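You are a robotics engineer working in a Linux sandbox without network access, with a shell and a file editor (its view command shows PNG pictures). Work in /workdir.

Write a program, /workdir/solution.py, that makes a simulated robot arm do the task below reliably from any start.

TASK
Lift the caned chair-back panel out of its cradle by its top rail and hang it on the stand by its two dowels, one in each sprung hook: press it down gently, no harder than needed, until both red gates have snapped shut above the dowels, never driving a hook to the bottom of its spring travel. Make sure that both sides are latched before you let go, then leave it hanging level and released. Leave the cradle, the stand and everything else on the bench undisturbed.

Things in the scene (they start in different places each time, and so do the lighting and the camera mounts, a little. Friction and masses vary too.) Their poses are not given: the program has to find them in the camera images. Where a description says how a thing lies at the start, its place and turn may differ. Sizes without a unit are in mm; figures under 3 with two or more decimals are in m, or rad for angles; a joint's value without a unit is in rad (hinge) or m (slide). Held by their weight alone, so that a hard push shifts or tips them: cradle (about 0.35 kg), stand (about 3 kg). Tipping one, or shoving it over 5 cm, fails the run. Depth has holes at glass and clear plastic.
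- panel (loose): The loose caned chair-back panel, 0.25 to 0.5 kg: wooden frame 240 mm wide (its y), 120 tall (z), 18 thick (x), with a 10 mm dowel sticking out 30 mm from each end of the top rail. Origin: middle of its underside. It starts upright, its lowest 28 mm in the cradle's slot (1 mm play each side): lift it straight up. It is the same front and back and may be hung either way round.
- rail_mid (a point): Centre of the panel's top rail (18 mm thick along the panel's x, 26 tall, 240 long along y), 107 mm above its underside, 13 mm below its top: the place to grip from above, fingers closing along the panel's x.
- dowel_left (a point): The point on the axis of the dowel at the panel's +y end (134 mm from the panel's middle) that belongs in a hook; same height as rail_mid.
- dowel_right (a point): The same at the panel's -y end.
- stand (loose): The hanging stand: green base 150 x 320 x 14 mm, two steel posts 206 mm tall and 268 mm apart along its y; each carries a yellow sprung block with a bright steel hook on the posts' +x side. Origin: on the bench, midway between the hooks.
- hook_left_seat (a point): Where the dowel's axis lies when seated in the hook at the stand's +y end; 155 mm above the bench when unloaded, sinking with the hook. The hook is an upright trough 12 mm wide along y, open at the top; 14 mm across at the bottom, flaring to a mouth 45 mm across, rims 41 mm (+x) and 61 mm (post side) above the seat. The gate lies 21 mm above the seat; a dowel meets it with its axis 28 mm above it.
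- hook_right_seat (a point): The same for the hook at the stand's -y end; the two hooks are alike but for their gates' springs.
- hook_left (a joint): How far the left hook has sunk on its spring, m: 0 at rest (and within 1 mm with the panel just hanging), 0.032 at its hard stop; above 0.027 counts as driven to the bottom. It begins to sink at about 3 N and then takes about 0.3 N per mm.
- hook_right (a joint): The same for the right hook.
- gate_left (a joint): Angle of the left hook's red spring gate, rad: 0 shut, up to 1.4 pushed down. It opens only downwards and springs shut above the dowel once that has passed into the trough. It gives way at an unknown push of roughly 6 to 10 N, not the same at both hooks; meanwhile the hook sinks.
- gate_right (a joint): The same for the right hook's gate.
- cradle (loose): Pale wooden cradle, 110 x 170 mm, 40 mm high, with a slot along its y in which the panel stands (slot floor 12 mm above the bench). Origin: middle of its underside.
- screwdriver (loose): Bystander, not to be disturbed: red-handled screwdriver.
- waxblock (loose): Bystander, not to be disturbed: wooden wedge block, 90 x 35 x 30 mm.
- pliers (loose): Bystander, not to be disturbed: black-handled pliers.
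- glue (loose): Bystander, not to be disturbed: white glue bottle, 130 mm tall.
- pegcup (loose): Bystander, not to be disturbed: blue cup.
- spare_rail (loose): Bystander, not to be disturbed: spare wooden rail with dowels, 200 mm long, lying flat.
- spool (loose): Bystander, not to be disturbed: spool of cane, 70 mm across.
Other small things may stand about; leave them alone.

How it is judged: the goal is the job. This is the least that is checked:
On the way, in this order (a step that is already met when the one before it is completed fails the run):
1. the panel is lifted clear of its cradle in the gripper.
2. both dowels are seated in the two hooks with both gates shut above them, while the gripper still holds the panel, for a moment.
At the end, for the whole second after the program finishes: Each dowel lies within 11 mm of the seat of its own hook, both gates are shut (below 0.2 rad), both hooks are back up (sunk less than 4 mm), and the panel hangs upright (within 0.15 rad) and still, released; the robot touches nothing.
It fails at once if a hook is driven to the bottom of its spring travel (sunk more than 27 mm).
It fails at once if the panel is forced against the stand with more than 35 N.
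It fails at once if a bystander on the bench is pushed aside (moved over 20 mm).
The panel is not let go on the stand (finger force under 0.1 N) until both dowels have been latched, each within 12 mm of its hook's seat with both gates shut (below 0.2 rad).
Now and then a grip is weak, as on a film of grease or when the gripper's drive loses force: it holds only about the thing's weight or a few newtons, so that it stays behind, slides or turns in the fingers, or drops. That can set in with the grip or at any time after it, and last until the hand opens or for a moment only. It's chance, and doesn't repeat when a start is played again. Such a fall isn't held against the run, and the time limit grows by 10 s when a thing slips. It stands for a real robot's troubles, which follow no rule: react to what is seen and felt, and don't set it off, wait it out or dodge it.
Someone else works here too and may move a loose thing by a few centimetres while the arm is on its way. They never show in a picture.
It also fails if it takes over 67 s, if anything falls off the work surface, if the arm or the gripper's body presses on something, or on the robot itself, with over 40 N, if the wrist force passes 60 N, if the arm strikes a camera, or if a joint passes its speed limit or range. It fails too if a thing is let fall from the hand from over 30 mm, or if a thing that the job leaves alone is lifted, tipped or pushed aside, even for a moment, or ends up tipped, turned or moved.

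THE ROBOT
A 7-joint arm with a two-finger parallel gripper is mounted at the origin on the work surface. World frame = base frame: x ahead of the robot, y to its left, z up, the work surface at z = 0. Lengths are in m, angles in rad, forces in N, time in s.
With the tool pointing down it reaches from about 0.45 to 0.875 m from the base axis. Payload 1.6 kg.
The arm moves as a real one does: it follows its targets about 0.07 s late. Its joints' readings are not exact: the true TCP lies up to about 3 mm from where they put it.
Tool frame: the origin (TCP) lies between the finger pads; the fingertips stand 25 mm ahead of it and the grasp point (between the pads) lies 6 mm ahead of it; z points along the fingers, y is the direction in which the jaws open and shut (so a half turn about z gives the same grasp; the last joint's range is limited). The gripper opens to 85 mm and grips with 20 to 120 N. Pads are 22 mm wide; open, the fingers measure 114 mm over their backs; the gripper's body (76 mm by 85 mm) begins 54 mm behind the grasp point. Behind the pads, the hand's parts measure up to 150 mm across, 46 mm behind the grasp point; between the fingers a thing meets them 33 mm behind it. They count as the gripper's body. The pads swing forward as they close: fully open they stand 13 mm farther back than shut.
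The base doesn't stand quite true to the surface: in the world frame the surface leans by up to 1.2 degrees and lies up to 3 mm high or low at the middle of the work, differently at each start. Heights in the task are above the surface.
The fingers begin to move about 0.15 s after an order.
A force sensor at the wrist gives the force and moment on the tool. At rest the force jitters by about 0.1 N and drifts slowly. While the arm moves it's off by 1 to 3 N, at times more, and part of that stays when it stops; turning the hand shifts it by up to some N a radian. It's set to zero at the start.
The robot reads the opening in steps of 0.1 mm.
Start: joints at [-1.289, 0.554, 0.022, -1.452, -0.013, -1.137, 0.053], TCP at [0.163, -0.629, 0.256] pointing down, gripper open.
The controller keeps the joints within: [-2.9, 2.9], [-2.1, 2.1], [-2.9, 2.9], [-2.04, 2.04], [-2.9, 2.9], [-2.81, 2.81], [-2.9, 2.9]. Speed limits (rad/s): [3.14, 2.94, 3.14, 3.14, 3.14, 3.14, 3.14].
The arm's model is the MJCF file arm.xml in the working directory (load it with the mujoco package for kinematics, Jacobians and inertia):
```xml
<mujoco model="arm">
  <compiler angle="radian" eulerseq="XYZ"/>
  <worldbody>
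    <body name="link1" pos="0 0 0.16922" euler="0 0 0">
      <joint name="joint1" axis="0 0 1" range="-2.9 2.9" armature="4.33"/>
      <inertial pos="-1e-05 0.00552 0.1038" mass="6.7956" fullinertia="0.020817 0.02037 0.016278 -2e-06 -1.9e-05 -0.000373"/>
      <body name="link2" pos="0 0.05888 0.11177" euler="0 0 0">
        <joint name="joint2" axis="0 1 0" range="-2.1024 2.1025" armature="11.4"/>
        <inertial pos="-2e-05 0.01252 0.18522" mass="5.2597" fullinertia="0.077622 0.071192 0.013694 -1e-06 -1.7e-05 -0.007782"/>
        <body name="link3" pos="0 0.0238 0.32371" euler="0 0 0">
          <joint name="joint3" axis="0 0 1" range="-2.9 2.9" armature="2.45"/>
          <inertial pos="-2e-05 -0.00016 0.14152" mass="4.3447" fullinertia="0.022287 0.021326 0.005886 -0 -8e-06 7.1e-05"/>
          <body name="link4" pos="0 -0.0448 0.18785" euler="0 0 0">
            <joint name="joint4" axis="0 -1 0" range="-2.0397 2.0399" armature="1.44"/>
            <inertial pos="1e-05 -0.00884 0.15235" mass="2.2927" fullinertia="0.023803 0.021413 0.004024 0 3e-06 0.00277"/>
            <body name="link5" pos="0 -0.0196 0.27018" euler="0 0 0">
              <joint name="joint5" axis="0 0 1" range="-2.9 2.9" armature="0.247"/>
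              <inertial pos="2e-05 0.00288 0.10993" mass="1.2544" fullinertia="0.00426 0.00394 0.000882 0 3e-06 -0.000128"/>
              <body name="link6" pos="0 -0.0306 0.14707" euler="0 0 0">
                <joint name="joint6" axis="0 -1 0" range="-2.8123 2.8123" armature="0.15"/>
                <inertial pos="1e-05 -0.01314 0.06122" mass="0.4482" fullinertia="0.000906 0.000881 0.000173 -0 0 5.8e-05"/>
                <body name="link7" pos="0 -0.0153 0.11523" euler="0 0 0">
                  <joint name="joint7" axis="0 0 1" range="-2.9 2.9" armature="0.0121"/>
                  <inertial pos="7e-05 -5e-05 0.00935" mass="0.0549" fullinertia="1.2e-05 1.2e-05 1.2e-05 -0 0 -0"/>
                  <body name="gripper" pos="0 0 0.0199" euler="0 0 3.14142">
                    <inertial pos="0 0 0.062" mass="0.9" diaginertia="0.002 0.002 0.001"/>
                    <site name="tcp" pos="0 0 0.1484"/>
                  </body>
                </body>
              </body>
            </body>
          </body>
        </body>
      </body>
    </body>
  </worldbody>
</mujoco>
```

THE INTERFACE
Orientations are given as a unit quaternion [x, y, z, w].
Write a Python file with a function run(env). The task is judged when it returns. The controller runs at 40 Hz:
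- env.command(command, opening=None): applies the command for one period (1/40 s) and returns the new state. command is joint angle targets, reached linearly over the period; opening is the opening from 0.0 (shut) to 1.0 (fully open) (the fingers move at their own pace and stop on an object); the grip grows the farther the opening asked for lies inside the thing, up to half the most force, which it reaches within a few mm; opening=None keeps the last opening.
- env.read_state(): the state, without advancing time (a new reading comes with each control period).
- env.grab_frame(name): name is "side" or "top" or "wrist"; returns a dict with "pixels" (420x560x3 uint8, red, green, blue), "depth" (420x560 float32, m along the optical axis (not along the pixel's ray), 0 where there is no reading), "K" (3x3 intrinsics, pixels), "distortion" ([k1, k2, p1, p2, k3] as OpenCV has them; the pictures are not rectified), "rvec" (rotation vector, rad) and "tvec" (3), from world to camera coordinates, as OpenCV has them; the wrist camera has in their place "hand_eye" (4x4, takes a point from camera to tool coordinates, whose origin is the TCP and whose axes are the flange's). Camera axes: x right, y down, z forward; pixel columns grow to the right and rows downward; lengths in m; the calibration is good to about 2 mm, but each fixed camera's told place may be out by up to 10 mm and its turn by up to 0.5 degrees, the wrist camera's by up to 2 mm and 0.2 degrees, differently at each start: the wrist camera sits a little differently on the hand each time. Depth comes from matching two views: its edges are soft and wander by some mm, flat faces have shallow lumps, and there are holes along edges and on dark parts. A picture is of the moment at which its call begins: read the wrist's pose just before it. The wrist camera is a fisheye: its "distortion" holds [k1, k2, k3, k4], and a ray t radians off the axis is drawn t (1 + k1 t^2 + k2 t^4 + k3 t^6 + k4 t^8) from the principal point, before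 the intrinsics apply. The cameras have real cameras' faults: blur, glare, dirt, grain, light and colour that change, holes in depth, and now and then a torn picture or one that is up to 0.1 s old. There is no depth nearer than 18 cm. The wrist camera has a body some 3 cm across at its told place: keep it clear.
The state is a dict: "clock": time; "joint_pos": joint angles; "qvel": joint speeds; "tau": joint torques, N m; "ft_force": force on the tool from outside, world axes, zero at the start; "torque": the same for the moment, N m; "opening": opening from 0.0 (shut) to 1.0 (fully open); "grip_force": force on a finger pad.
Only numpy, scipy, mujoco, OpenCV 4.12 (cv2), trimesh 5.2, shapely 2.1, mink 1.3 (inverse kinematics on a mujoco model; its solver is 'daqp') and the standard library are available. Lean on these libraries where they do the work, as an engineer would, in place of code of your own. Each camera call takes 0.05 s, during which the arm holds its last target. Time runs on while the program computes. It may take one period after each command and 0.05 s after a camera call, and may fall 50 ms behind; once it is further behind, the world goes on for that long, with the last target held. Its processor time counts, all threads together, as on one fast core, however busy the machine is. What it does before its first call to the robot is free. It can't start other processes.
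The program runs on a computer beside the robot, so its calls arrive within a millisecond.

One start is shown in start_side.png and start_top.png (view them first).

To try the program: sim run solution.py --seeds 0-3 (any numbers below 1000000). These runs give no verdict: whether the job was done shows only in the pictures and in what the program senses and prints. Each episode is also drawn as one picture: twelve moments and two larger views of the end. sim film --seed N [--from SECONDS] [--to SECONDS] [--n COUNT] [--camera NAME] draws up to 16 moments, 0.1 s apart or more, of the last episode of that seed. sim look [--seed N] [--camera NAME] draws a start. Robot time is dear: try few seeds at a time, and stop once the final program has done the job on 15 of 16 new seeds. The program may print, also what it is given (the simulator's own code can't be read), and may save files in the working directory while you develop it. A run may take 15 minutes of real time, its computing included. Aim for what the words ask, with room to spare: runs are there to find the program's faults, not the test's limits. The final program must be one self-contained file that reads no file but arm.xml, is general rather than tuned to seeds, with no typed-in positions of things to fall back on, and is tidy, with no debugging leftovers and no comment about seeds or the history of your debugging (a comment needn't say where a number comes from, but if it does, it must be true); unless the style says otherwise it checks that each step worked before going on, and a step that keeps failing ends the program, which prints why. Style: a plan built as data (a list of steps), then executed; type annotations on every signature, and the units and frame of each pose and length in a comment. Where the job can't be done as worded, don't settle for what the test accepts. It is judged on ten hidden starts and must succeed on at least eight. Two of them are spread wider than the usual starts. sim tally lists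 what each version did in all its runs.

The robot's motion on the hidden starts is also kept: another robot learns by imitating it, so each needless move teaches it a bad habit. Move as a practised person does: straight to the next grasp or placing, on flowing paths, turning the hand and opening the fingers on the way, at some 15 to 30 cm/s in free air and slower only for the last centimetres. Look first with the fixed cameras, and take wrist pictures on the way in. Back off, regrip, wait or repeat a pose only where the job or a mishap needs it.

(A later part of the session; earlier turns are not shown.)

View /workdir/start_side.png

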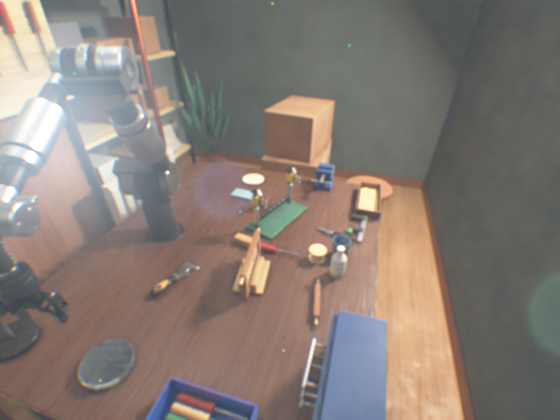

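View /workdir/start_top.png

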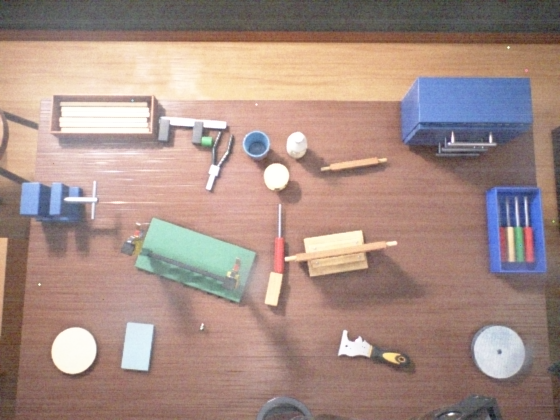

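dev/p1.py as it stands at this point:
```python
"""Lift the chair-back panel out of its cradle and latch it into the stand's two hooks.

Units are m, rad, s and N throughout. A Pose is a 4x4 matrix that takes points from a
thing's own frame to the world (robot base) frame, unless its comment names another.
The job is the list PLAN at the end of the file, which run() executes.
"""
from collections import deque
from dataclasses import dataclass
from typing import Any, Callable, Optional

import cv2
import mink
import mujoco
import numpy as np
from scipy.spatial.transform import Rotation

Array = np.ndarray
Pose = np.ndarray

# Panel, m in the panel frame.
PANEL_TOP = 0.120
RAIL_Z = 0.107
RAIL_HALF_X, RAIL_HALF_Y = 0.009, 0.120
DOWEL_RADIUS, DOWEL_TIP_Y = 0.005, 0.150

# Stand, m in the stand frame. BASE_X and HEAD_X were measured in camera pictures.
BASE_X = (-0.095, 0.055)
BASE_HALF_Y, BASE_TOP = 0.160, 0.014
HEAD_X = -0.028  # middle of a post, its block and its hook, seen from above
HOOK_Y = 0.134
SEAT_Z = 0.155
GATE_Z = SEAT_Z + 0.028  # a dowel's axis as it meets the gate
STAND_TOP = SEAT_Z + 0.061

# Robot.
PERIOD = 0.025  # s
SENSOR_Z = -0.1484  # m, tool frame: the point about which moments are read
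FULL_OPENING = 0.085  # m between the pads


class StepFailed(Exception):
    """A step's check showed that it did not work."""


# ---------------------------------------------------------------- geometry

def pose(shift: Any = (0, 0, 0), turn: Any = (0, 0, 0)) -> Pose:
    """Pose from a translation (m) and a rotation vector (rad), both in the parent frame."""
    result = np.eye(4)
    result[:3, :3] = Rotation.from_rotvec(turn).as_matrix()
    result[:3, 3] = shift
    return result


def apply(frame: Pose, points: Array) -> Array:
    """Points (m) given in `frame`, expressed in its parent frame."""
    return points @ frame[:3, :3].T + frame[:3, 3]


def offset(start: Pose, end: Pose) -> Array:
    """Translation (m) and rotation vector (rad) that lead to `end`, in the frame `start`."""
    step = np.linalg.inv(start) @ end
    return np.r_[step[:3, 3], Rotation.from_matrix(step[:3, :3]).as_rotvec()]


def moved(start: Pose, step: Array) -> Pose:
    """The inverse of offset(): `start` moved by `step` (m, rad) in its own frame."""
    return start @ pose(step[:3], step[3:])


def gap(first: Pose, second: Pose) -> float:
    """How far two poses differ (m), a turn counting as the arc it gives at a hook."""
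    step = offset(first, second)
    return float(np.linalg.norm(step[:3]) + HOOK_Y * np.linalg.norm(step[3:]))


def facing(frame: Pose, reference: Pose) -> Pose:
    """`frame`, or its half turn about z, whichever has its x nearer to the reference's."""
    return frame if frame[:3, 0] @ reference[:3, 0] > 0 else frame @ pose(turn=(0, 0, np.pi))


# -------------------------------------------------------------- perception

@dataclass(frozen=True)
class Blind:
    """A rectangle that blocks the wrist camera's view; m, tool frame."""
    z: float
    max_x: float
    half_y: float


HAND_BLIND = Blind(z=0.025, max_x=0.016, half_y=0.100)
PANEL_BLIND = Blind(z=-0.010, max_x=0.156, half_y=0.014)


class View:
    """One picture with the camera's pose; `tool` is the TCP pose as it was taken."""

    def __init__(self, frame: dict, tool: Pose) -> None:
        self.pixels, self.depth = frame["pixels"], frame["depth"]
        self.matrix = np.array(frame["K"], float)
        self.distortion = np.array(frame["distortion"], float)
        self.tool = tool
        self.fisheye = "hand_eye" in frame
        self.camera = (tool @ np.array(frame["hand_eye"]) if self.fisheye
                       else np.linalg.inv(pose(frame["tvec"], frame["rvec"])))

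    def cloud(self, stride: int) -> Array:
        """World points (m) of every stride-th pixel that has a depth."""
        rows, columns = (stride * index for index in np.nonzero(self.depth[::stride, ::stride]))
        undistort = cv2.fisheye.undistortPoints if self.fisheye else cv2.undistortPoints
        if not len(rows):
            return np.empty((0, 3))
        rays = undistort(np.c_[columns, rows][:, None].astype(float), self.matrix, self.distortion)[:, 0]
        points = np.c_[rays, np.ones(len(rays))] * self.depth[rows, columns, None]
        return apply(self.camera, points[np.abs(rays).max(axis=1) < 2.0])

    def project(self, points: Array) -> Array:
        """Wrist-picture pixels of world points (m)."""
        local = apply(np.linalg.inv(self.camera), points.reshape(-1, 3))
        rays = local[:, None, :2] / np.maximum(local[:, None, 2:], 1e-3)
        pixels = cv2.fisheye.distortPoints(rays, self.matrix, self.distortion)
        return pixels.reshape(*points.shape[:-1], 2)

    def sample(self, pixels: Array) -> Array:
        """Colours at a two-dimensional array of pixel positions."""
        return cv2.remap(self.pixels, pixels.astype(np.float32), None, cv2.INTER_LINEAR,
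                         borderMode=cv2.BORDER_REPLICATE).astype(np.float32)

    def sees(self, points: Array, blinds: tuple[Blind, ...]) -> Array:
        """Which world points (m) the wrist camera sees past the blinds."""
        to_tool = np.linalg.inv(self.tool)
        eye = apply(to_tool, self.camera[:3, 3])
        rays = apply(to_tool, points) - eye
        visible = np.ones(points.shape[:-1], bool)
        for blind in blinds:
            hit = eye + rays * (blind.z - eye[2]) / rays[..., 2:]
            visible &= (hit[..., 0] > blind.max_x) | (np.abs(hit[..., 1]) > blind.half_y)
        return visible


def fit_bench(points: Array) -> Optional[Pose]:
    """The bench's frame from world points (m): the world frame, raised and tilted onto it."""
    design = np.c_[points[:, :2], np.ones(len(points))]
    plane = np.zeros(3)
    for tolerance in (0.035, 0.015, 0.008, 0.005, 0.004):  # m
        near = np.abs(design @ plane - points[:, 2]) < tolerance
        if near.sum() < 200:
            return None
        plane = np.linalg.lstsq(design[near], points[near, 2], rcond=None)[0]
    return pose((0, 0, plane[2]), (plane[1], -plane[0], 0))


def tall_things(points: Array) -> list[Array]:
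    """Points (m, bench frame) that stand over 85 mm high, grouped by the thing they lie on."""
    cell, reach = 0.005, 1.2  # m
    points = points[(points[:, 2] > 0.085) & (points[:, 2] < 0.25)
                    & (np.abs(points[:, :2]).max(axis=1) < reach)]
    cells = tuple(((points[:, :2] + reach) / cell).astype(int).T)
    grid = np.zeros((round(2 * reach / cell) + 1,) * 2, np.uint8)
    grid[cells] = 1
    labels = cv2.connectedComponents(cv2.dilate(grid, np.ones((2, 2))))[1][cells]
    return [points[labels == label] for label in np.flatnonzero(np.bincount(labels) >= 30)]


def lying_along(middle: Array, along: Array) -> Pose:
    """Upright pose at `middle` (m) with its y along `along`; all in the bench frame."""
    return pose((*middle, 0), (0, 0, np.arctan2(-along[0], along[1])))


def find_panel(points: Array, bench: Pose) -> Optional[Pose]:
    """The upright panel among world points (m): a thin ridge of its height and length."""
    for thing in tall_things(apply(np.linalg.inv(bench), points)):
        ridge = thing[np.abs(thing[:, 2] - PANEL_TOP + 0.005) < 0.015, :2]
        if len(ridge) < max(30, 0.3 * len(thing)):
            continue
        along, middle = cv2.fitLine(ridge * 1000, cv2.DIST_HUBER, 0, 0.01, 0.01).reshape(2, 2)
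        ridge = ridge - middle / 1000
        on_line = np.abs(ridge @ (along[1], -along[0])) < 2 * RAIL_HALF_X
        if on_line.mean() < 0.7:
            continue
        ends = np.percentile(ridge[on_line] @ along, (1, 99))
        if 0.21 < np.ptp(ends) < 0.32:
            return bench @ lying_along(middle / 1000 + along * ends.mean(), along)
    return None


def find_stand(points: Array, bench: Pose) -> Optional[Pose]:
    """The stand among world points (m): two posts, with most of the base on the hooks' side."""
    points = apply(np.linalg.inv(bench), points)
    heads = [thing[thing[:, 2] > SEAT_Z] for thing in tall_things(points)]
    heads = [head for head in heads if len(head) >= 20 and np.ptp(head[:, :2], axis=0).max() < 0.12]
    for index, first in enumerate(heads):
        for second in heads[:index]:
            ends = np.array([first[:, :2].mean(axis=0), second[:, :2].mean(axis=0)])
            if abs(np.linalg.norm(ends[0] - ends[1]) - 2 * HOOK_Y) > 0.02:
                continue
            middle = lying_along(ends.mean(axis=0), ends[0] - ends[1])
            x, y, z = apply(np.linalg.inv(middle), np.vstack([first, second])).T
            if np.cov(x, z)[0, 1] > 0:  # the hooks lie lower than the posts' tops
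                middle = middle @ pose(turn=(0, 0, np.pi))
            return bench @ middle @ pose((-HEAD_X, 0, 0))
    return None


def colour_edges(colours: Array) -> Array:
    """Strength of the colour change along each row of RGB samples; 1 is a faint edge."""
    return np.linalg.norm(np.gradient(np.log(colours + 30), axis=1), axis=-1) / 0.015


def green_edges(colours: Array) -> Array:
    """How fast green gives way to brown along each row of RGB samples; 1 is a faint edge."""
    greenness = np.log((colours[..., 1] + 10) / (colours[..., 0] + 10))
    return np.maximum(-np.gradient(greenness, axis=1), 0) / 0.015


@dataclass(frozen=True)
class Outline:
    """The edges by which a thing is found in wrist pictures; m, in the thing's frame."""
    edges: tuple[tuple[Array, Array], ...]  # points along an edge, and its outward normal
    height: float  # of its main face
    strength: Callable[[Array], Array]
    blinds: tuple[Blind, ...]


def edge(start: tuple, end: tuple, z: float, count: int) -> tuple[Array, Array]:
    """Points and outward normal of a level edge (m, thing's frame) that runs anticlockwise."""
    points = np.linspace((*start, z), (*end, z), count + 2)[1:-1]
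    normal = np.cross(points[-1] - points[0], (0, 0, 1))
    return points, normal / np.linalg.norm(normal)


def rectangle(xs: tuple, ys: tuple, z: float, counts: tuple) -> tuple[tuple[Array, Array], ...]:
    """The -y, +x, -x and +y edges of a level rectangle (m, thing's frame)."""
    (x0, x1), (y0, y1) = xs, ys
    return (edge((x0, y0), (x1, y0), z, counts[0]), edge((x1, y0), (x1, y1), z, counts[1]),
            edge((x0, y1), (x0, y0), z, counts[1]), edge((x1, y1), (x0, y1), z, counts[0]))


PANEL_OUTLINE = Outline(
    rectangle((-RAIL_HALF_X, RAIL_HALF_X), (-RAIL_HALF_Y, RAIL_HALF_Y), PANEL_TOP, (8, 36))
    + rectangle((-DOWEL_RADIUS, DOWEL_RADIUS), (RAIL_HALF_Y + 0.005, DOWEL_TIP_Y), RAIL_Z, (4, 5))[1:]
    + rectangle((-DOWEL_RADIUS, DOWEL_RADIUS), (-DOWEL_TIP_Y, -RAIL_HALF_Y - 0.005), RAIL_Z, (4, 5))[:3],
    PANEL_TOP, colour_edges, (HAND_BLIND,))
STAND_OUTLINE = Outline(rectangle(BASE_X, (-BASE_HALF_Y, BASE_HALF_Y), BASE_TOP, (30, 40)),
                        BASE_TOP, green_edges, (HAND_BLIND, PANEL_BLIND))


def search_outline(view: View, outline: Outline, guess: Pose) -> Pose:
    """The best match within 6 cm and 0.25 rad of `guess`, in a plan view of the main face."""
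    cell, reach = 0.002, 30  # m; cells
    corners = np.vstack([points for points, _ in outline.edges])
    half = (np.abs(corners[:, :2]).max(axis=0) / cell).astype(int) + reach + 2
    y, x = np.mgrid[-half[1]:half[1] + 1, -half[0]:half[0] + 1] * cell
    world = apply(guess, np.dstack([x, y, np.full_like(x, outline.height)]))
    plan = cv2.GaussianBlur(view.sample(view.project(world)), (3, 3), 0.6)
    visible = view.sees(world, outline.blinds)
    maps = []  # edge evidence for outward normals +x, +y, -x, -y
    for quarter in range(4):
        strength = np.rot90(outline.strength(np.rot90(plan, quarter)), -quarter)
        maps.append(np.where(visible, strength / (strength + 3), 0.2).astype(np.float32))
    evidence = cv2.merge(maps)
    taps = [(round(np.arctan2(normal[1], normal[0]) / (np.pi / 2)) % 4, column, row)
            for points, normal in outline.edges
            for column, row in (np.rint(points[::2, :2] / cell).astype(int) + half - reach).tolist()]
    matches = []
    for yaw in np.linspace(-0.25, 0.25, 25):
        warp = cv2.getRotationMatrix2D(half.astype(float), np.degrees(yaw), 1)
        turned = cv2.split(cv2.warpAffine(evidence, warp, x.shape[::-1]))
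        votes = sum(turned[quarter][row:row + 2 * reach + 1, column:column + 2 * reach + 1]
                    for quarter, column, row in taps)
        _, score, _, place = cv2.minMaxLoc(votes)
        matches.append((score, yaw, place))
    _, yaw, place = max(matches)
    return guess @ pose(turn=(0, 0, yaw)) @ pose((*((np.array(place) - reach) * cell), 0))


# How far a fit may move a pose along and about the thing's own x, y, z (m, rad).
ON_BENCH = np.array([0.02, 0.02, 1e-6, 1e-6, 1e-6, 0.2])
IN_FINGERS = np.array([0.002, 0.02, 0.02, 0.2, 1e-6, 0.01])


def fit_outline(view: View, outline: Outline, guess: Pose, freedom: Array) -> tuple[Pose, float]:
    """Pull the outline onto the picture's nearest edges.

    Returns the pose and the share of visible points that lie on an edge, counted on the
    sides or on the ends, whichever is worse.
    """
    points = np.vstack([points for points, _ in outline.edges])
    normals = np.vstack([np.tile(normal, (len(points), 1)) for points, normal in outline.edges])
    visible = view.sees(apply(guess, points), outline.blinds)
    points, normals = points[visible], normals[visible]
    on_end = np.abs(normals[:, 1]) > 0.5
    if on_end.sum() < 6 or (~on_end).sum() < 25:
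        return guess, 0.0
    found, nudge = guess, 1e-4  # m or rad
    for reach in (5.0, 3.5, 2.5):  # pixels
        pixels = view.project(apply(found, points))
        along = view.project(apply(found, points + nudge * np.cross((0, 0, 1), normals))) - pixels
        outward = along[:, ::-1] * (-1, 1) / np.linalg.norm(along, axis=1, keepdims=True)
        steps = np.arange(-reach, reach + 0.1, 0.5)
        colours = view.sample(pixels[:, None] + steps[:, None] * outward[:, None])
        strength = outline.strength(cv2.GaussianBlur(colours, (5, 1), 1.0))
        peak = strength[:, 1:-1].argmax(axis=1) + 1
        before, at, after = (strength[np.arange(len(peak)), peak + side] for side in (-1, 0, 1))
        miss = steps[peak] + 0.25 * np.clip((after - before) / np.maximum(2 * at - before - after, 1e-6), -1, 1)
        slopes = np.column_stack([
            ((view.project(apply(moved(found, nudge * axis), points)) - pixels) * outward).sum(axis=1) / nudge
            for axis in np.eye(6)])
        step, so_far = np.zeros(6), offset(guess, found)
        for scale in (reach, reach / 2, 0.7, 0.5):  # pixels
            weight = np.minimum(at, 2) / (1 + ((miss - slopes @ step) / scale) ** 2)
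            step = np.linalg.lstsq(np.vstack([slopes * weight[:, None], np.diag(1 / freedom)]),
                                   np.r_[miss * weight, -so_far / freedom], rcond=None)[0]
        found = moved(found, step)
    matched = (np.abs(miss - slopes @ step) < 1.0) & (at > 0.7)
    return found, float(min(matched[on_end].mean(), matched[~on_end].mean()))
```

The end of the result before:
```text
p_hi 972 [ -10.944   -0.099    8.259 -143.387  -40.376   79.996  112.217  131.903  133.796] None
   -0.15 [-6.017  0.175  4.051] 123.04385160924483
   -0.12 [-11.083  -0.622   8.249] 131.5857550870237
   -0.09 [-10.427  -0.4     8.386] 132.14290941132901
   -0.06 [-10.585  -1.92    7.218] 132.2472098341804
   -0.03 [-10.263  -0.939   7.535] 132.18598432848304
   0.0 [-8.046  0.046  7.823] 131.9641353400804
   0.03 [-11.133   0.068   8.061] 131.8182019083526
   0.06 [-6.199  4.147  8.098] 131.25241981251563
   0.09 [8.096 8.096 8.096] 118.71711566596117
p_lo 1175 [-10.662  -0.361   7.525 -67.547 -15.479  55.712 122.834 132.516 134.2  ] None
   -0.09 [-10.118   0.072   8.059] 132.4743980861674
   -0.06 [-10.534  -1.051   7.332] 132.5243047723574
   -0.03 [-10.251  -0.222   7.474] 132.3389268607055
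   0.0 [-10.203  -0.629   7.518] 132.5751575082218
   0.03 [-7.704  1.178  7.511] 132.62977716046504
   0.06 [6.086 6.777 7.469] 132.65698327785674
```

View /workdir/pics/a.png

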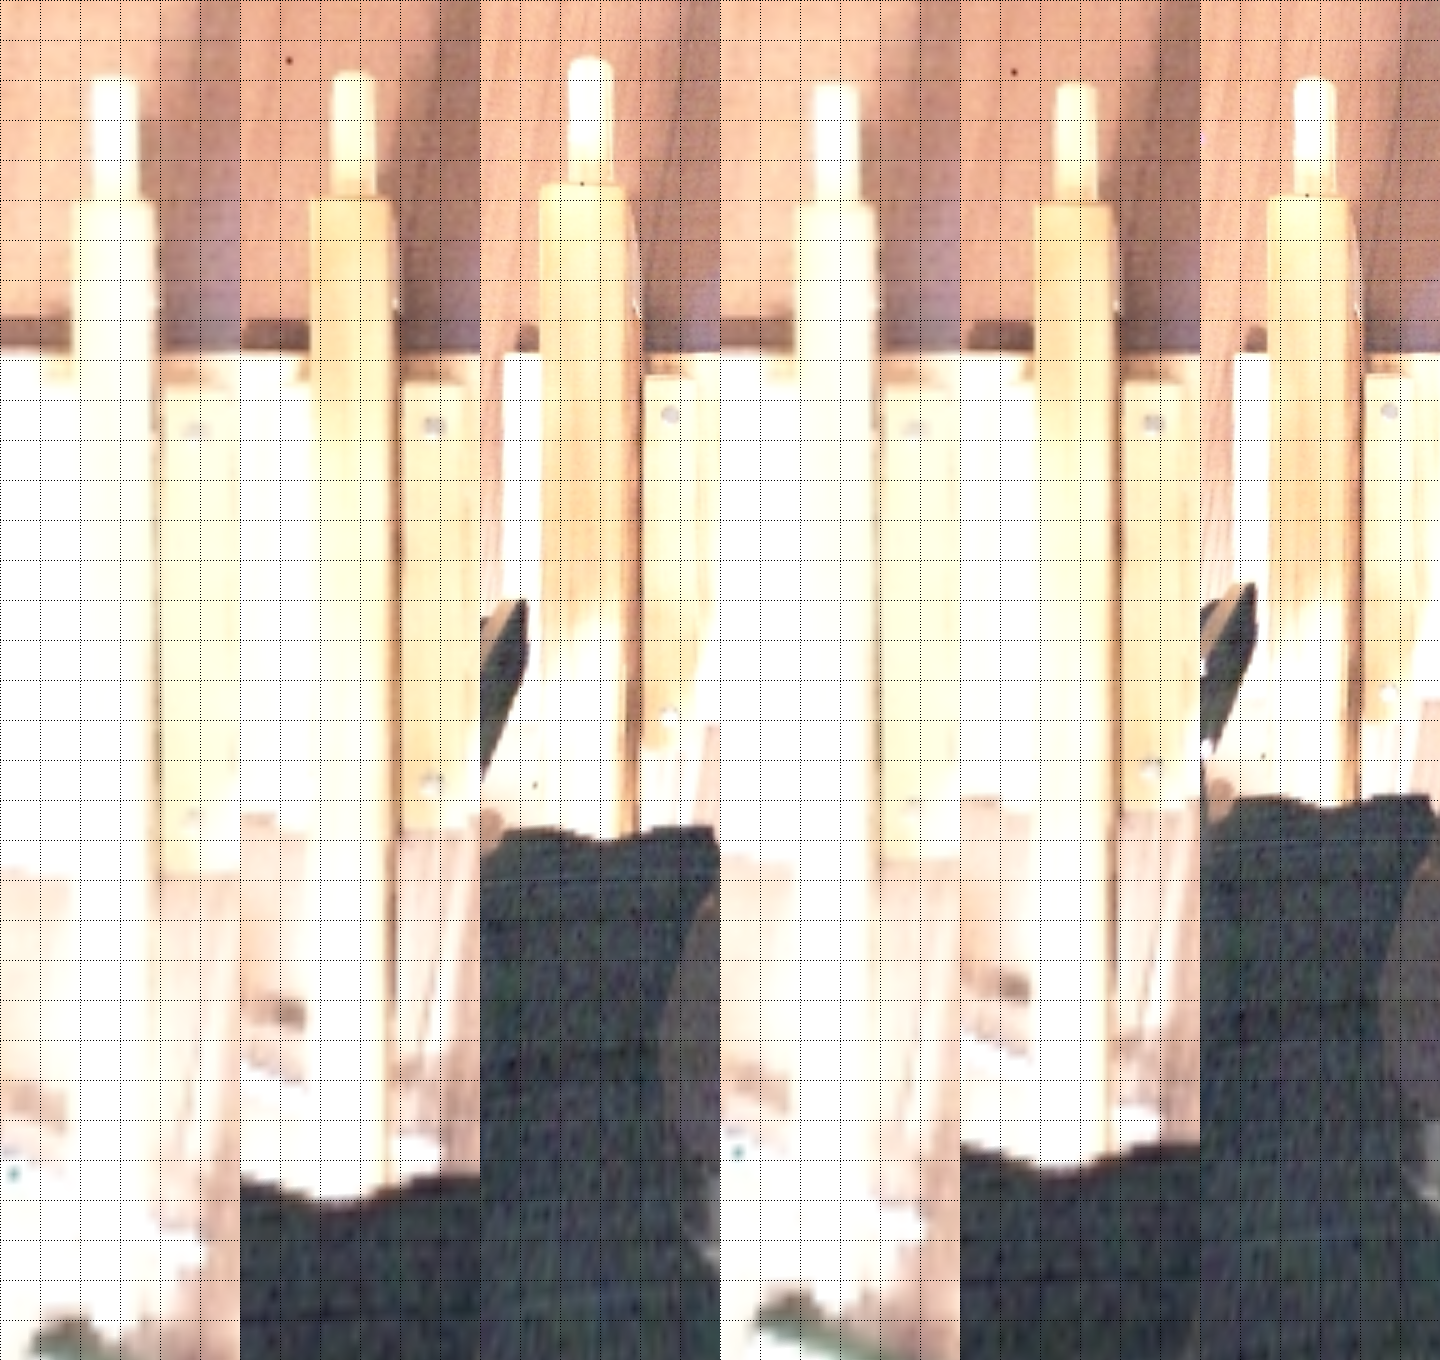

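```bash
cd /workdir; python - <<'E'
s=open('dev/p1.py').read()
def rep(a,b):
    global s
    assert s.count(a)==1,a
    s=s.replace(a,b)
def between(a,b,new):
    global s
    i=s.index(a);j=s.index(b,i);s=s[:i]+new+s[j:]
rep("DOWEL_RADIUS, DOWEL_TIP_Y = 0.005, 0.150\n","DOWEL_RADIUS, DOWEL_TIP_Y = 0.005, 0.150\nSLOT_FLOOR = 0.012  # m above the bench: the panel's underside in the cradle\n")
rep("PANEL_BLIND = Blind(z=-0.010, max_x=0.156, half_y=0.014)","RAIL_BLIND = Blind(z=-0.010, max_x=0.124, half_y=0.012)\nDOWEL_BLIND = Blind(z=0.0, max_x=0.154, half_y=0.008)")
rep("(HAND_BLIND, PANEL_BLIND)","(HAND_BLIND, RAIL_BLIND, DOWEL_BLIND)")
between("def lying_along","def find_stand",'''def lying_along(middle: Array, along: Array, z: float) -> Pose:
    """Upright pose at `middle` and height `z` (m) with its y along `along`; bench frame."""
    return pose((*middle, z), (0, 0, np.arctan2(-along[0], along[1])))


def ridges(points: Array, bench: Pose, band: float) -> list[tuple[Pose, float]]:
    """Thin ridges among world points (m) within `band` (m) of the cradled panel's top.

    Each comes as the pose of a panel centred on it, and its length (m).
    """
    found = []
    for thing in tall_things(apply(np.linalg.inv(bench), points)):
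        ridge = thing[np.abs(thing[:, 2] - SLOT_FLOOR - PANEL_TOP) < band, :2]
        if len(ridge) < max(30, 0.2 * len(thing)):
            continue
        along, middle_mm = cv2.fitLine(ridge * 1000, cv2.DIST_HUBER, 9, 0.01, 0.001).reshape(2, 2)
        ridge = ridge - middle_mm / 1000
        on_line = np.abs(ridge @ (along[1], -along[0])) < 1.6 * RAIL_HALF_X
        if on_line.mean() > 0.7:
            ends = np.percentile(ridge[on_line] @ along, (0.5, 99.5))
            middle = middle_mm / 1000 + along * ends.mean()
            found.append((bench @ lying_along(middle, along, SLOT_FLOOR), float(np.ptp(ends))))
    return found


def find_panel(points: Array, bench: Pose) -> Optional[Pose]:
    """The cradled panel among the top camera's world points (m)."""
    return next((panel for panel, length in ridges(points, bench, 0.018) if 0.21 < length < 0.32), None)


''')
rep("ends[0] - ends[1])\n            x,","ends[0] - ends[1], 0)\n            x,")
rep("x, y, z = apply","x, _, z = apply")
rep("two posts, with most of the base on the hooks' side.","two tall heads as far apart as its hooks.")
between("PANEL_OUTLINE =","STAND_OUTLINE =",'''DOWEL_X, DOWEL_EDGE_Z = (-DOWEL_RADIUS, DOWEL_RADIUS), RAIL_Z + 0.8 * DOWEL_RADIUS  # m, panel frame
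PANEL_OUTLINE = Outline(
    rectangle((-RAIL_HALF_X, RAIL_HALF_X), (-RAIL_HALF_Y, RAIL_HALF_Y), PANEL_TOP, (10, 48))
    + rectangle(DOWEL_X, (RAIL_HALF_Y + 0.003, DOWEL_TIP_Y), DOWEL_EDGE_Z, (6, 8))[1:]
    + rectangle(DOWEL_X, (-DOWEL_TIP_Y, -RAIL_HALF_Y - 0.003), DOWEL_EDGE_Z, (6, 8))[:3],
    PANEL_TOP, colour_edges, (HAND_BLIND,))
''')
between("def search_outline","    y, x = np.mgrid",'''def search_outline(view: View, outline: Outline, guess: Pose, within: tuple[float, float, float]) -> Pose:
    """The best match in a plan view of the main face, `within` x, y (m) and yaw (rad) of `guess`."""
    cell, yaw_step = 0.002, 0.02  # m, rad
    reach = np.rint(np.array(within[:2]) / cell).astype(int)
    corners = np.vstack([points for points, _ in outline.edges])
    half = (np.abs(corners[:, :2]).max(axis=0) / cell).astype(int) + reach + 2
''')
rep("np.linspace(-0.25, 0.25, 25)","np.linspace(-within[2], within[2], 2 * round(within[2] / yaw_step) + 1)")
rep("[row:row + 2 * reach + 1, column:column + 2 * reach + 1]","[row:row + 2 * reach[1] + 1, column:column + 2 * reach[0] + 1]")
open('dev/p1.py','w').write(s)
E
cat > dev/p2.py <<'E'


def bench_nearby(view: View) -> tuple[Array, Optional[Pose]]:
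    """A wrist picture's world points (m) near the hand, and the bench's frame fitted to them."""
    points = view.cloud(2)
    points = points[np.linalg.norm(points[:, :2] - view.tool[:2, 3], axis=1) < 0.4]
    return points, fit_bench(points[::5])


def sight_panel(view: View, guess: Pose) -> Optional[Pose]:
    """The cradled panel in the wrist's depth: its rail's line, and the end that the hand leaves free."""
    points, bench = bench_nearby(view)
    if bench is None:
        return None
    for ridge, length in ridges(points, bench, 0.005):
        ridge = facing(ridge, guess)
        step = offset(ridge, guess)
        if length < 0.09 or abs(step[0]) > 0.08 or abs(step[5]) > 0.5:
            continue
        side = np.sign(ridge[:3, 1] @ view.tool[:3, 0])
        end = apply(np.linalg.inv(view.camera) @ ridge, np.array([0, side * length / 2, PANEL_TOP]))
        if end[2] > MIN_DEPTH + 0.006:
            return ridge @ pose((0, side * (length / 2 - RAIL_HALF_Y), 0))
    return None


def sight_stand(view: View, guess: Pose) -> Optional[Pose]:
    """The stand in a wrist picture, by the outline of its base."""
    _, bench = bench_nearby(view)
    if bench is None:
        return None
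    on_bench = np.linalg.inv(bench) @ guess
    guess = bench @ lying_along(on_bench[:2, 3], on_bench[:2, 1], 0)
    guess = search_outline(view, STAND_OUTLINE, guess, (0.06, 0.06, 0.24))
    stand, matched = fit_outline(view, STAND_OUTLINE, guess, ON_BENCH)
    return stand if matched > 0.4 else None


class Track:
    """A thing's pose from successive sightings, of which a lone odd one is not trusted."""

    def __init__(self, first: Pose, sight: Callable[[View, Pose], Optional[Pose]]) -> None:
        self.pose, self.sight = first, sight
        self.recent: deque[Pose] = deque(maxlen=3)
        self.sure = False

    def update(self, view: View) -> None:
        """Take in one wrist picture."""
        seen = self.sight(view, self.pose)
        if seen is None:
            return
        self.recent.append(seen)
        agreeing = [offset(seen, other) for other in self.recent if gap(seen, other) < 0.005]
        if len(agreeing) > 1 or not self.sure:
            self.pose = moved(seen, np.average(agreeing, axis=0, weights=np.arange(len(agreeing)) + 1))
        self.sure = len(agreeing) > 1


# ------------------------------------------------------------------ motion

TOOL_DOWN = Rotation.from_euler("x", np.pi)


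def to_coords(tool: Pose) -> Array:
    """World x, y, z (m), yaw, pitch, roll (rad) of the TCP; yaw is kept within the wrist's one turn."""
    angles = (Rotation.from_matrix(tool[:3, :3]) * TOOL_DOWN).as_euler("ZYX")
    bearing = np.arctan2(tool[1, 3], tool[0, 3])
    angles[0] = bearing + (angles[0] - bearing + np.pi) % (2 * np.pi) - np.pi
    return np.r_[tool[:3, 3], angles]


def from_coords(coords: Array) -> Pose:
    """The inverse of to_coords()."""
    return pose(coords[:3], (Rotation.from_euler("ZYX", coords[3:]) * TOOL_DOWN).as_rotvec())


class Arm:
    """The robot. Its target is a running average of `lead`, so that one move flows into the next."""

    def __init__(self, env: Any) -> None:
        model = mujoco.MjModel.from_xml_path("arm.xml")
        self.measured, self.solver = mink.Configuration(model), mink.Configuration(model)
        self.tcp_task = mink.FrameTask("tcp", "site", position_cost=1.0, orientation_cost=1.0)
        self.elbow_task = mink.PostureTask(model, cost=np.array([0, 0, 0.002, 0, 0, 0, 0]), gain=0.1)
        self.limits = [mink.ConfigurationLimit(model, gain=0.5, min_distance_from_limits=0.02),
                       mink.VelocityLimit(model, {f"joint{n}": 2.4 for n in range(1, 8)})]
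        self.env = env
        self.state = env.read_state()
        self.solver.update(self.state["joint_pos"])
        self.swivel = self.wanted_swivel = float(self.state["joint_pos"][2])  # rad, joint 3
        self.opening: Optional[float] = None
        self.window = np.hanning(16)[1:-1] / np.hanning(16).sum()
        self.trail: deque[Array] = deque(maxlen=len(self.window))
        self.wrenches: deque[Array] = deque([np.zeros(6)], maxlen=20)
        self.target = self.tool
        self.halt()

    @property
    def tool(self) -> Pose:
        """The TCP's pose by the joints' readings."""
        self.measured.update(self.state["joint_pos"])
        return self.measured.get_transform_frame_to_world("tcp", "site").as_matrix()

    @property
    def width(self) -> float:
        """The gap between the pads, m."""
        return self.state["opening"] * FULL_OPENING

    def wrench(self, count: int) -> Array:
        """Force (N) and moment (N m) on the tool in world axes, over the last `count` periods."""
        return np.mean(list(self.wrenches)[-count:], axis=0)

    def halt(self) -> None:
        """Drop the motion that is still to come."""
        self.lead = self.target
        self.trail.extend([to_coords(self.target)] * len(self.window))

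    def solve(self, target: Pose) -> None:
        """Advance the joint targets by one period, to the TCP pose `target`."""
        self.target = target
        self.swivel += np.clip(self.wanted_swivel - self.swivel, -0.4 * PERIOD, 0.4 * PERIOD)
        self.elbow_task.set_target(np.full(7, self.swivel))
        self.tcp_task.set_target(mink.SE3.from_matrix(target))
        for _ in range(2):
            speeds = mink.solve_ik(self.solver, [self.tcp_task, self.elbow_task], PERIOD / 2, "daqp",
                                   limits=self.limits)
            self.solver.integrate_inplace(speeds, PERIOD / 2)

    def command(self) -> None:
        """Send the joint targets and the opening, and read the state one period later."""
        self.state = self.env.command(self.solver.q, self.opening)
        self.wrenches.append(np.r_[self.state["ft_force"], self.state["torque"]])

    def steer(self, lead: Pose) -> None:
        """Advance the smoothed target by one period towards the TCP pose `lead`."""
        self.lead = lead
        self.trail.append(to_coords(lead))
        self.solve(from_coords(self.window @ np.array(self.trail)))

    def servo(self, target: Pose) -> None:
        """Command a TCP pose for one period without smoothing, for work in contact."""
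        self.solve(target)
        self.halt()
        self.command()

    def dwell(self, seconds: float) -> None:
        """Let the motion under way run out."""
        for _ in range(round(seconds / PERIOD)):
            self.steer(self.lead)
            self.command()

    def look(self, camera: str = "wrist") -> View:
        """Take a picture."""
        self.state = self.env.read_state()
        return View(self.env.grab_frame(camera), self.tool)

    def make_room(self, tool: Pose) -> None:
        """Start swinging the elbow out if the TCP pose is too near the base to reach otherwise."""
        wrist, shoulder = apply(tool, np.array([0, 0, -0.284])), (0, 0, 0.281)  # m, world
        lacking = 0.515 - np.linalg.norm(wrist - shoulder)  # m; a radian of swivel gains about 0.09
        self.wanted_swivel = min(self.wanted_swivel, max(-1.2, -lacking / 0.09))

    def follow(self, route: Callable[[], list[Pose]], speeds: tuple[float, float, float],
               watch: Optional[Callable[[View], None]] = None,
               watch_when: Callable[[], bool] = lambda: True,
               guard: Callable[[], None] = lambda: None) -> None:
        """Lead the TCP along a spline whose control poses, `route()`, may change with each picture.

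        `speeds` are those at the start, at most, and at the end (m/s). `watch` is handed wrist
        pictures while `watch_when()` holds; `guard` is called every period.
        """
        start = to_coords(self.lead)

        def spline() -> tuple[BSpline, Array]:
            """The path in to_coords() terms, and the distance along it (m) at `marks`."""
            controls = np.array([start] + [to_coords(control) for control in route()])
            degree = min(2, len(controls) - 1)
            knots = np.r_[[0] * degree, np.linspace(0, 1, len(controls) - degree + 1), [1] * degree]
            curve = BSpline(knots, controls, degree)
            steps = np.diff(curve(marks), axis=0) * (1, 1, 1, 0.2, 0.2, 0.2)
            return curve, np.r_[0, np.cumsum(np.linalg.norm(steps, axis=1) + 1e-9)]

        marks = np.linspace(0, 1, 200)
        curve, distance = spline()
        progress, since_picture = 0.0, PICTURE_EVERY - 2
        while progress < 1:
            done = np.interp(progress, marks, distance)
            speed = min(np.sqrt(speeds[0] ** 2 + 2 * SPEED_UP * done), speeds[1],
                        np.sqrt(speeds[2] ** 2 + 2 * SLOW_DOWN * (distance[-1] - done)))
            progress = float(np.interp(done + speed * PERIOD, distance, marks))
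            self.steer(from_coords(curve(progress)))
            if since_picture != PICTURE_EVERY - 2 or (watch and watch_when()):
                since_picture += 1
            # A picture holds the arm for two periods: a double stride on each side keeps the pace.
            if since_picture not in (1, PICTURE_EVERY - 1):
                self.command()
                guard()
            if since_picture == PICTURE_EVERY:
                watch(self.look())
                curve, distance = spline()
                since_picture = 0
E
cat > dev/p3.py <<'E'


# --------------------------------------------------------------------- job
GRASP = pose((0, 0, RAIL_Z + 0.004), (0, 0, -np.pi / 2)) @ pose(turn=(np.pi, 0, 0))
def up(T,h): return pose((0,0,h))@T
def run(env):
    arm=Arm(env);P=arm.look('top').cloud(1);b=fit_bench(P[::23])
    panel=Track(facing(find_panel(P,b),np.eye(4)),sight_panel);stand=Track(find_stand(P,b),sight_stand)
    g=lambda h:panel.pose@pose((0,0,h))@GRASP
    arm.make_room(g(0));arm.opening=.6
    mid=from_coords((to_coords(arm.lead)+to_coords(g(0)))/2);mid[2,3]=.3;r=np.hypot(*mid[:2,3]);mid[:2,3]*=max(1,.5/r)
    arm.follow(lambda:[mid,g(.18),g(.11)],(.28,.28,.14),panel.update,lambda:gap(arm.tool,g(.15))<.13)
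    while not panel.sure: arm.dwell(.1);panel.update(arm.look());print('wait p')
    arm.follow(lambda:[g(0)],(.14,.2,.04),panel.update,lambda:arm.tool[2,3]>.22)
    arm.dwell(.2);arm.opening=0;arm.dwell(.7)
    v=arm.look();T=search_outline(v,PANEL_OUTLINE,v.tool@np.linalg.inv(GRASP),(.004,.05,0));T,q=fit_outline(v,PANEL_OUTLINE,T,ON_BENCH)
    print('inhand',offset(v.tool@np.linalg.inv(GRASP),T)*1e3,q);grasp=np.linalg.inv(T)@v.tool
    s=lambda z:stand.pose@pose((0,0,z-RAIL_Z))@grasp
    a=[g(.05),g(.1),g(.25)]
    def w(v):
        T,q=fit_outline(v,PANEL_OUTLINE,v.tool@np.linalg.inv(grasp),IN_FINGERS);print('  slip',(offset(v.tool@np.linalg.inv(grasp),T)*1e3).round(1),round(q,2))
        if gap(arm.tool,s(.35))<.25: stand.update(v)
    arm.follow(lambda:a+[s(.37),s(.34)],(.06,.28,.12),w)
    while not stand.sure: arm.dwell(.1);stand.update(arm.look());print('wait s')
    arm.follow(lambda:[s(.205)],(.12,.18,.03),w)
    arm.dwell(.6);zero=arm.wrench(8);w(arm.look())
    S=stand.pose;c=np.array([0,0,.205,0,0,0.])
    def tick(vz):
        W=arm.wrench(2)-zero;T=arm.tool;lever=apply(T,np.array([0,0,SENSOR_Z]))-T[:3,3]
        F=S[:3,:3].T@W[:3];M=S[:3,:3].T@(W[3:]+np.cross(lever,W[:3]))
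        db=lambda x,d:x-np.clip(x,-d,d)
        c[0]+=np.clip(db(F[0],.6)*.002,-.01,.01)*PERIOD;c[5]+=np.clip(db(M[2],.06)*.1,-.06,.06)*PERIOD;c[2]+=vz*PERIOD
        arm.servo(moved(S,c)@pose((0,0,-RAIL_Z))@grasp)
        z=(np.linalg.inv(S)@T@np.linalg.inv(grasp)@[0,0,RAIL_Z,1])[2]
        PRESS.append(np.r_[arm.state['clock'],z-SEAT_Z,c[[0,5]],F,M,arm.state['grip_force']])
        return F,M
    while c[2]>SEAT_Z-.006:
        F,M=tick(-.02)
        if F[2]>24: print('abort');break
    for _ in range(10):tick(0)
    w(arm.look())
    while c[2]<SEAT_Z+.025:
        F,M=tick(.02)
        if F[2]<-4:break
    for _ in range(10):tick(0)
    w(arm.look())
    while c[2]>SEAT_Z+.001:tick(-.03)
    arm.opening=.5;arm.dwell(.5);arm.look();arm.follow(lambda:[s(.28)],(.1,.25,.1));arm.dwell(.4);arm.look();arm.look('top');arm.look('side')
E
cat > dev/wrap.py <<'E'

# ---- development recorder
import pickle as _pk, traceback as _tb
np.set_printoptions(precision=2,suppress=True,linewidth=170)
PRESS=[];SIGHT=[];_run=run
class _Env:
    def __init__(s,e): s.e=e;s.log=[];s.frames=[]
    def read_state(s): s.last=s.e.read_state();return s.last
    def command(s,q,o=None):
        s.last=s.e.command(q,o);s.log.append(dict(s.last,cmd=np.array(q),o=o));return s.last
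    def grab_frame(s,n):
        f=s.e.grab_frame(n);s.frames.append(dict(f,name=n,state=s.last));return f
_upd=Track.update
def _u(self,view):
    g=self.pose;n=self.recent[-1] if self.recent else None;_upd(self,view)
    seen=self.recent[-1] if self.recent and self.recent[-1] is not n else None
    SIGHT.append(dict(i=len(_E.frames)-1,kind=self.sight.__name__,guess=g,seen=seen,pose=self.pose,sure=self.sure,tool=view.tool))
Track.update=_u
def run(env):
    global _E
    _E=e=_Env(env)
    try: _run(e)
    except Exception: print(_tb.format_exc())
    finally:
        tag='%.5f'%e.frames[0]['tvec'][0];print('tag',tag)
        _pk.dump(dict(log=e.log,frames=e.frames,press=PRESS,sight=SIGHT),open(f'/workdir/data/run_{tag}.pkl','wb'))
E
python - <<'E'
s=open('/workdir/dev/p1.py').read()
s=s.replace("from scipy.spatial","from scipy.interpolate import BSpline\nfrom scipy.spatial")
s=s.replace("between the pads\n","between the pads\nMIN_DEPTH = 0.18  # m along a camera's axis\nPICTURE_EVERY = 10  # periods between wrist pictures on the move\nSPEED_UP, SLOW_DOWN = 0.4, 0.15  # m/s^2\n")
open('/workdir/dev/p1.py','w').write(s)
E
cat dev/p1.py dev/p2.py dev/p3.py dev/wrap.py > dev/try.py; sim run dev/try.py --seeds 0-3
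```

```text
seed 0: ran (17.87 s, 0.05 s of it while the program computed)
  peaks (forces smoothed over 0.04 s; joint_speed as a share of its limit): {'wrist_N': 22.59, 'joint_speed': 0.25}
  printed:
    wait p
    inhand [-0.1  -1.27 -0.   -0.   -0.    2.02] 0.5625
      slip [ -0.3  -5.8  -4.5 -53.2  -0.    3.1] 0.88
      slip [  0.3  -4.9  -2.7 -51.5  -0.   -1.5] 0.94
      slip [ -0.   -7.9  -5.3 -76.9  -0.    2.5] 0.69
      slip [ -0.4  -9.   -7.  -72.1  -0.    4.1] 0.88
      slip [ -0.8 -10.5  -8.9 -84.1  -0.1   7.1] 0.83
      slip [ -0.9  -4.8  -3.1 -38.4   0.    8.3] 0.81
      slip [ -0.9  -4.   -2.2 -31.3   0.    8.8] 0.85
      slip [ -0.5  -5.8  -5.4 -38.9   0.    6.3] 0.88
      slip [ -0.7  -4.9  -3.9 -37.1  -0.   10.1] 0.88
      slip [ -1.3  -6.6  -6.  -46.7   0.   10.6] 0.79
      slip [ -0.3  -3.9  -2.9 -33.3  -0.    6.2] 0.88
      slip [ -0.3  -4.2  -3.1 -30.9  -0.    5.1] 0.81
    wait s
      slip [ -0.4  -6.   -5.4 -46.6   0.    5.4] 0.88
      slip [-0.5  6.5 12.6 33.3  0.   3.3] 0.62
      slip [ -0.5  -2.9  -1.4 -25.9   0.    4.4] 0.75
      slip [ -0.5  -1.5   0.  -14.    0.    4. ] 0.88
      slip [ -0.5  -2.3  -0.8 -17.3   0.    5.3] 0.62
      slip [ -0.5  -2.6  -0.4 -31.9  -0.    6.3] 0.75
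      slip [ -0.4  -1.8   0.2 -21.    0.    3.9] 0.85
      slip [ -0.5  -2.   -0.  -19.2   0.    4.7] 0.94
    tag 0.00365
seed 1: ran (20.5 s)
  peaks (forces smoothed over 0.04 s; joint_speed as a share of its limit): {'wrist_N': 5.24, 'joint_speed': 0.26}
  printed:
    inhand [ 3.11 -2.35 -0.   -0.   -0.   -7.64] 0.625
      slip [  -1.8  -14.9  -16.2 -103.7    0.    15.2] 0.94
      slip [  -2.   -17.3  -21.9 -125.6   -0.    15.8] 0.94
      slip [  -0.8  -30.9  -49.2 -121.5   -0.3    7.6] 0.44
      slip [ -2.   -5.8 -14.7 -50.1  -0.   -1.7] 0.56
      slip [   1.1  -15.7  -15.1 -120.8    0.1  -14.8] 0.5
      slip [  1.3  25.2  29.7 158.4   0.  -11.4] 0.62
      slip [-1.4  4.1  7.9  7.6  0.   4.5] 0.46
      slip [ -1.2  11.7  17.8 111.2   0.1  11.8] 0.48
      slip [ -0.2 -10.2 -22.3 -19.6   0.1  -8.3] 0.5
      slip [   0.2  -27.   -35.8 -210.6    0.4  -22.6] 0.62
      slip [  0.3  -8.8 -16.5 -28.8  -0.5 -34.2] 0.44
      slip [  1.3  13.   10.2 158.    0.3 -20. ] 0.69
      slip [   0.9  -14.5  -18.8 -125.1   -0.2   -5.1] 0.4
      slip [-0.9  0.7 -4.4 15.9  0.  -4.5] 0.37
    wait s
    wait s
      slip [ -0.1  13.8  24.6 112.6  -0.1  -3.8] 0.52
      slip [  0.5  -0.2   5.1 -18.7  -0.2  -8.2] 0.5
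      slip [-0.1 12.5 15.3 59.4  0.   0.7] 0.46
      slip [ 0.4 10.8 22.4 39.2 -0.  -0.4] 0.44
      slip [  0.4  12.1  25.4 -11.   -0.1  -2.9] 0.48
      slip [  0.5  -5.4  -2.9 -31.1   0.   -3.3] 0.5
      slip [ -0.1  22.4  30.7 192.1  -0.   -3.4] 0.52
      slip [-0.2  5.6  6.  61.8  0.1 -4.7] 0.42
    tag 0.03023
seed 2: ran (17.47 s, 0.05 s of it while the program computed)
  peaks (forces smoothed over 0.04 s; joint_speed as a share of its limit): {'wrist_N': 25.75, 'joint_speed': 0.27}; upsets: ['stand was moved 19 mm at 8.5 s']
  printed:
    inhand [ 0.64 -1.1  -0.    0.   -0.   -3.51] 0.8125
      slip [ -1.2  -5.9  -8.1 -36.5   0.    8.4] 0.81
      slip [ -1.   -5.2  -7.2 -32.4  -0.    8.1] 0.81
      slip [ -1.3  -6.6  -9.1 -39.9  -0.    9.5] 0.81
      slip [ -1.3  -7.7 -10.2 -48.6   0.    9.8] 0.81
      slip [ -0.3  -5.7  -6.5 -41.9   0.    2.7] 0.75
      slip [   0.8  -27.5  -34.6 -163.3    0.   -11. ] 0.75
      slip [ -0.2  -9.9 -13.1 -61.5  -0.   -1.7] 0.81
      slip [ -0.7 -10.8 -14.3 -68.1  -0.    5.1] 0.81
      slip [ -1.1  -5.8  -7.8 -38.3   0.   10.4] 0.92
      slip [ -1.3  -5.7  -7.1 -40.4  -0.   11.9] 0.88
      slip [ -1.4  -4.9  -6.1 -35.5  -0.   14.4] 0.75
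      slip [-0.4 -1.2 -2.1 -5.7  0.   4.9] 0.81
      slip [-0.3 -1.  -1.8 -3.3  0.   4.3] 0.81
      slip [-0.5  2.3  2.8 17.8  0.   5.2] 0.85
      slip [-0.4  1.1  1.2  8.2  0.   3.9] 0.9
      slip [-0.5  3.7  5.5 23.2  0.   2.9] 0.83
      slip [-0.5  9.1 14.4 50.7  0.   2. ] 0.81
      slip [-0.2 -1.3 -1.8 -6.2  0.   0.4] 0.75
      slip [-0.4 -1.3 -1.9 -6.2  0.   4.3] 0.81
      slip [ -0.4  -3.3  -3.9 -22.7   0.    4.2] 0.81
      slip [-0.4 -1.5 -1.8 -8.   0.   3.7] 0.75
      slip [ -0.4  -1.7  -2.6 -19.6   0.    3.3] 0.87
    tag -0.01047
seed 3: ran (19.92 s)
  peaks (forces smoothed over 0.04 s; joint_speed as a share of its limit): {'wrist_N': 4.88, 'joint_speed': 0.25}; upsets: ['stand was moved 25 mm at 9.5 s']
  printed:
    inhand [  0.59 -25.85  -0.     0.    -0.    -6.13] 0.3125
      slip [ -0.7  -8.3  -5.4 -89.3   0.3  17.4] 0.62
      slip [  -0.3  -11.8  -11.1 -119.     0.1    3.3] 0.62
      slip [ -1.1  16.7  22.8 292.1  -0.4   2.3] 0.42
      slip [  -1.3  -18.   -12.2 -118.9   -0.2   15.7] 0.56
      slip [-1.7  6.5  2.  -9.5 -0.   2.9] 0.6
      slip [ -1.4  -4.9 -11.8  67.9   0.4  29.5] 0.5
      slip [   0.7  -18.2  -20.2 -149.1    0.1  -11.7] 0.12
      slip [  -2.3  -22.7  -11.6 -314.4    0.8   20. ] 0.25
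      slip [   1.1    2.8    5.7 -179.1   -0.5    0.8] 0.38
      slip [  0.1  -8.9  -9.9 -64.6   0.  -11.6] 0.26
      slip [ -2.3 -23.6 -27.2 -62.    0.1   3.1] 0.48
      slip [  -1.   -23.8  -27.4 -175.8   -0.5    3.1] 0.21
      slip [  2.5  -4.2  -4.3   7.3   0.1 -16.4] 0.4
    wait s
      slip [ 0.4 -0.6  0.1 68.3 -0.1  2.2] 0.5
      slip [ 0.7  5.6  9.5 83.8 -0.1 -4.6] 0.42
      slip [ 1.3  8.1 12.3 24.   0.  -6.4] 0.31
      slip [  1.   13.1  22.4 136.   -0.1 -14.6] 0.52
      slip [-1.6 13.9 11.4 78.8 -0.  -1.5] 0.37
      slip [  0.7  10.   20.4 -46.3  -0.1  10.1] 0.42
      slip [ 1.6  9.1 17.  33.6  0.  -4.2] 0.48
      slip [   1.6  -13.5   -1.9 -228.4   -0.    -0.9] 0.39
    tag 0.00755
seed 0 drawn, picture: /workdir/pics/film_11_0.png
seed 1 drawn, picture: /workdir/pics/film_11_1.png
seed 2 drawn, picture: /workdir/pics/film_11_2.png
seed 3 drawn, picture: /workdir/pics/film_11_3.png
4 run
```

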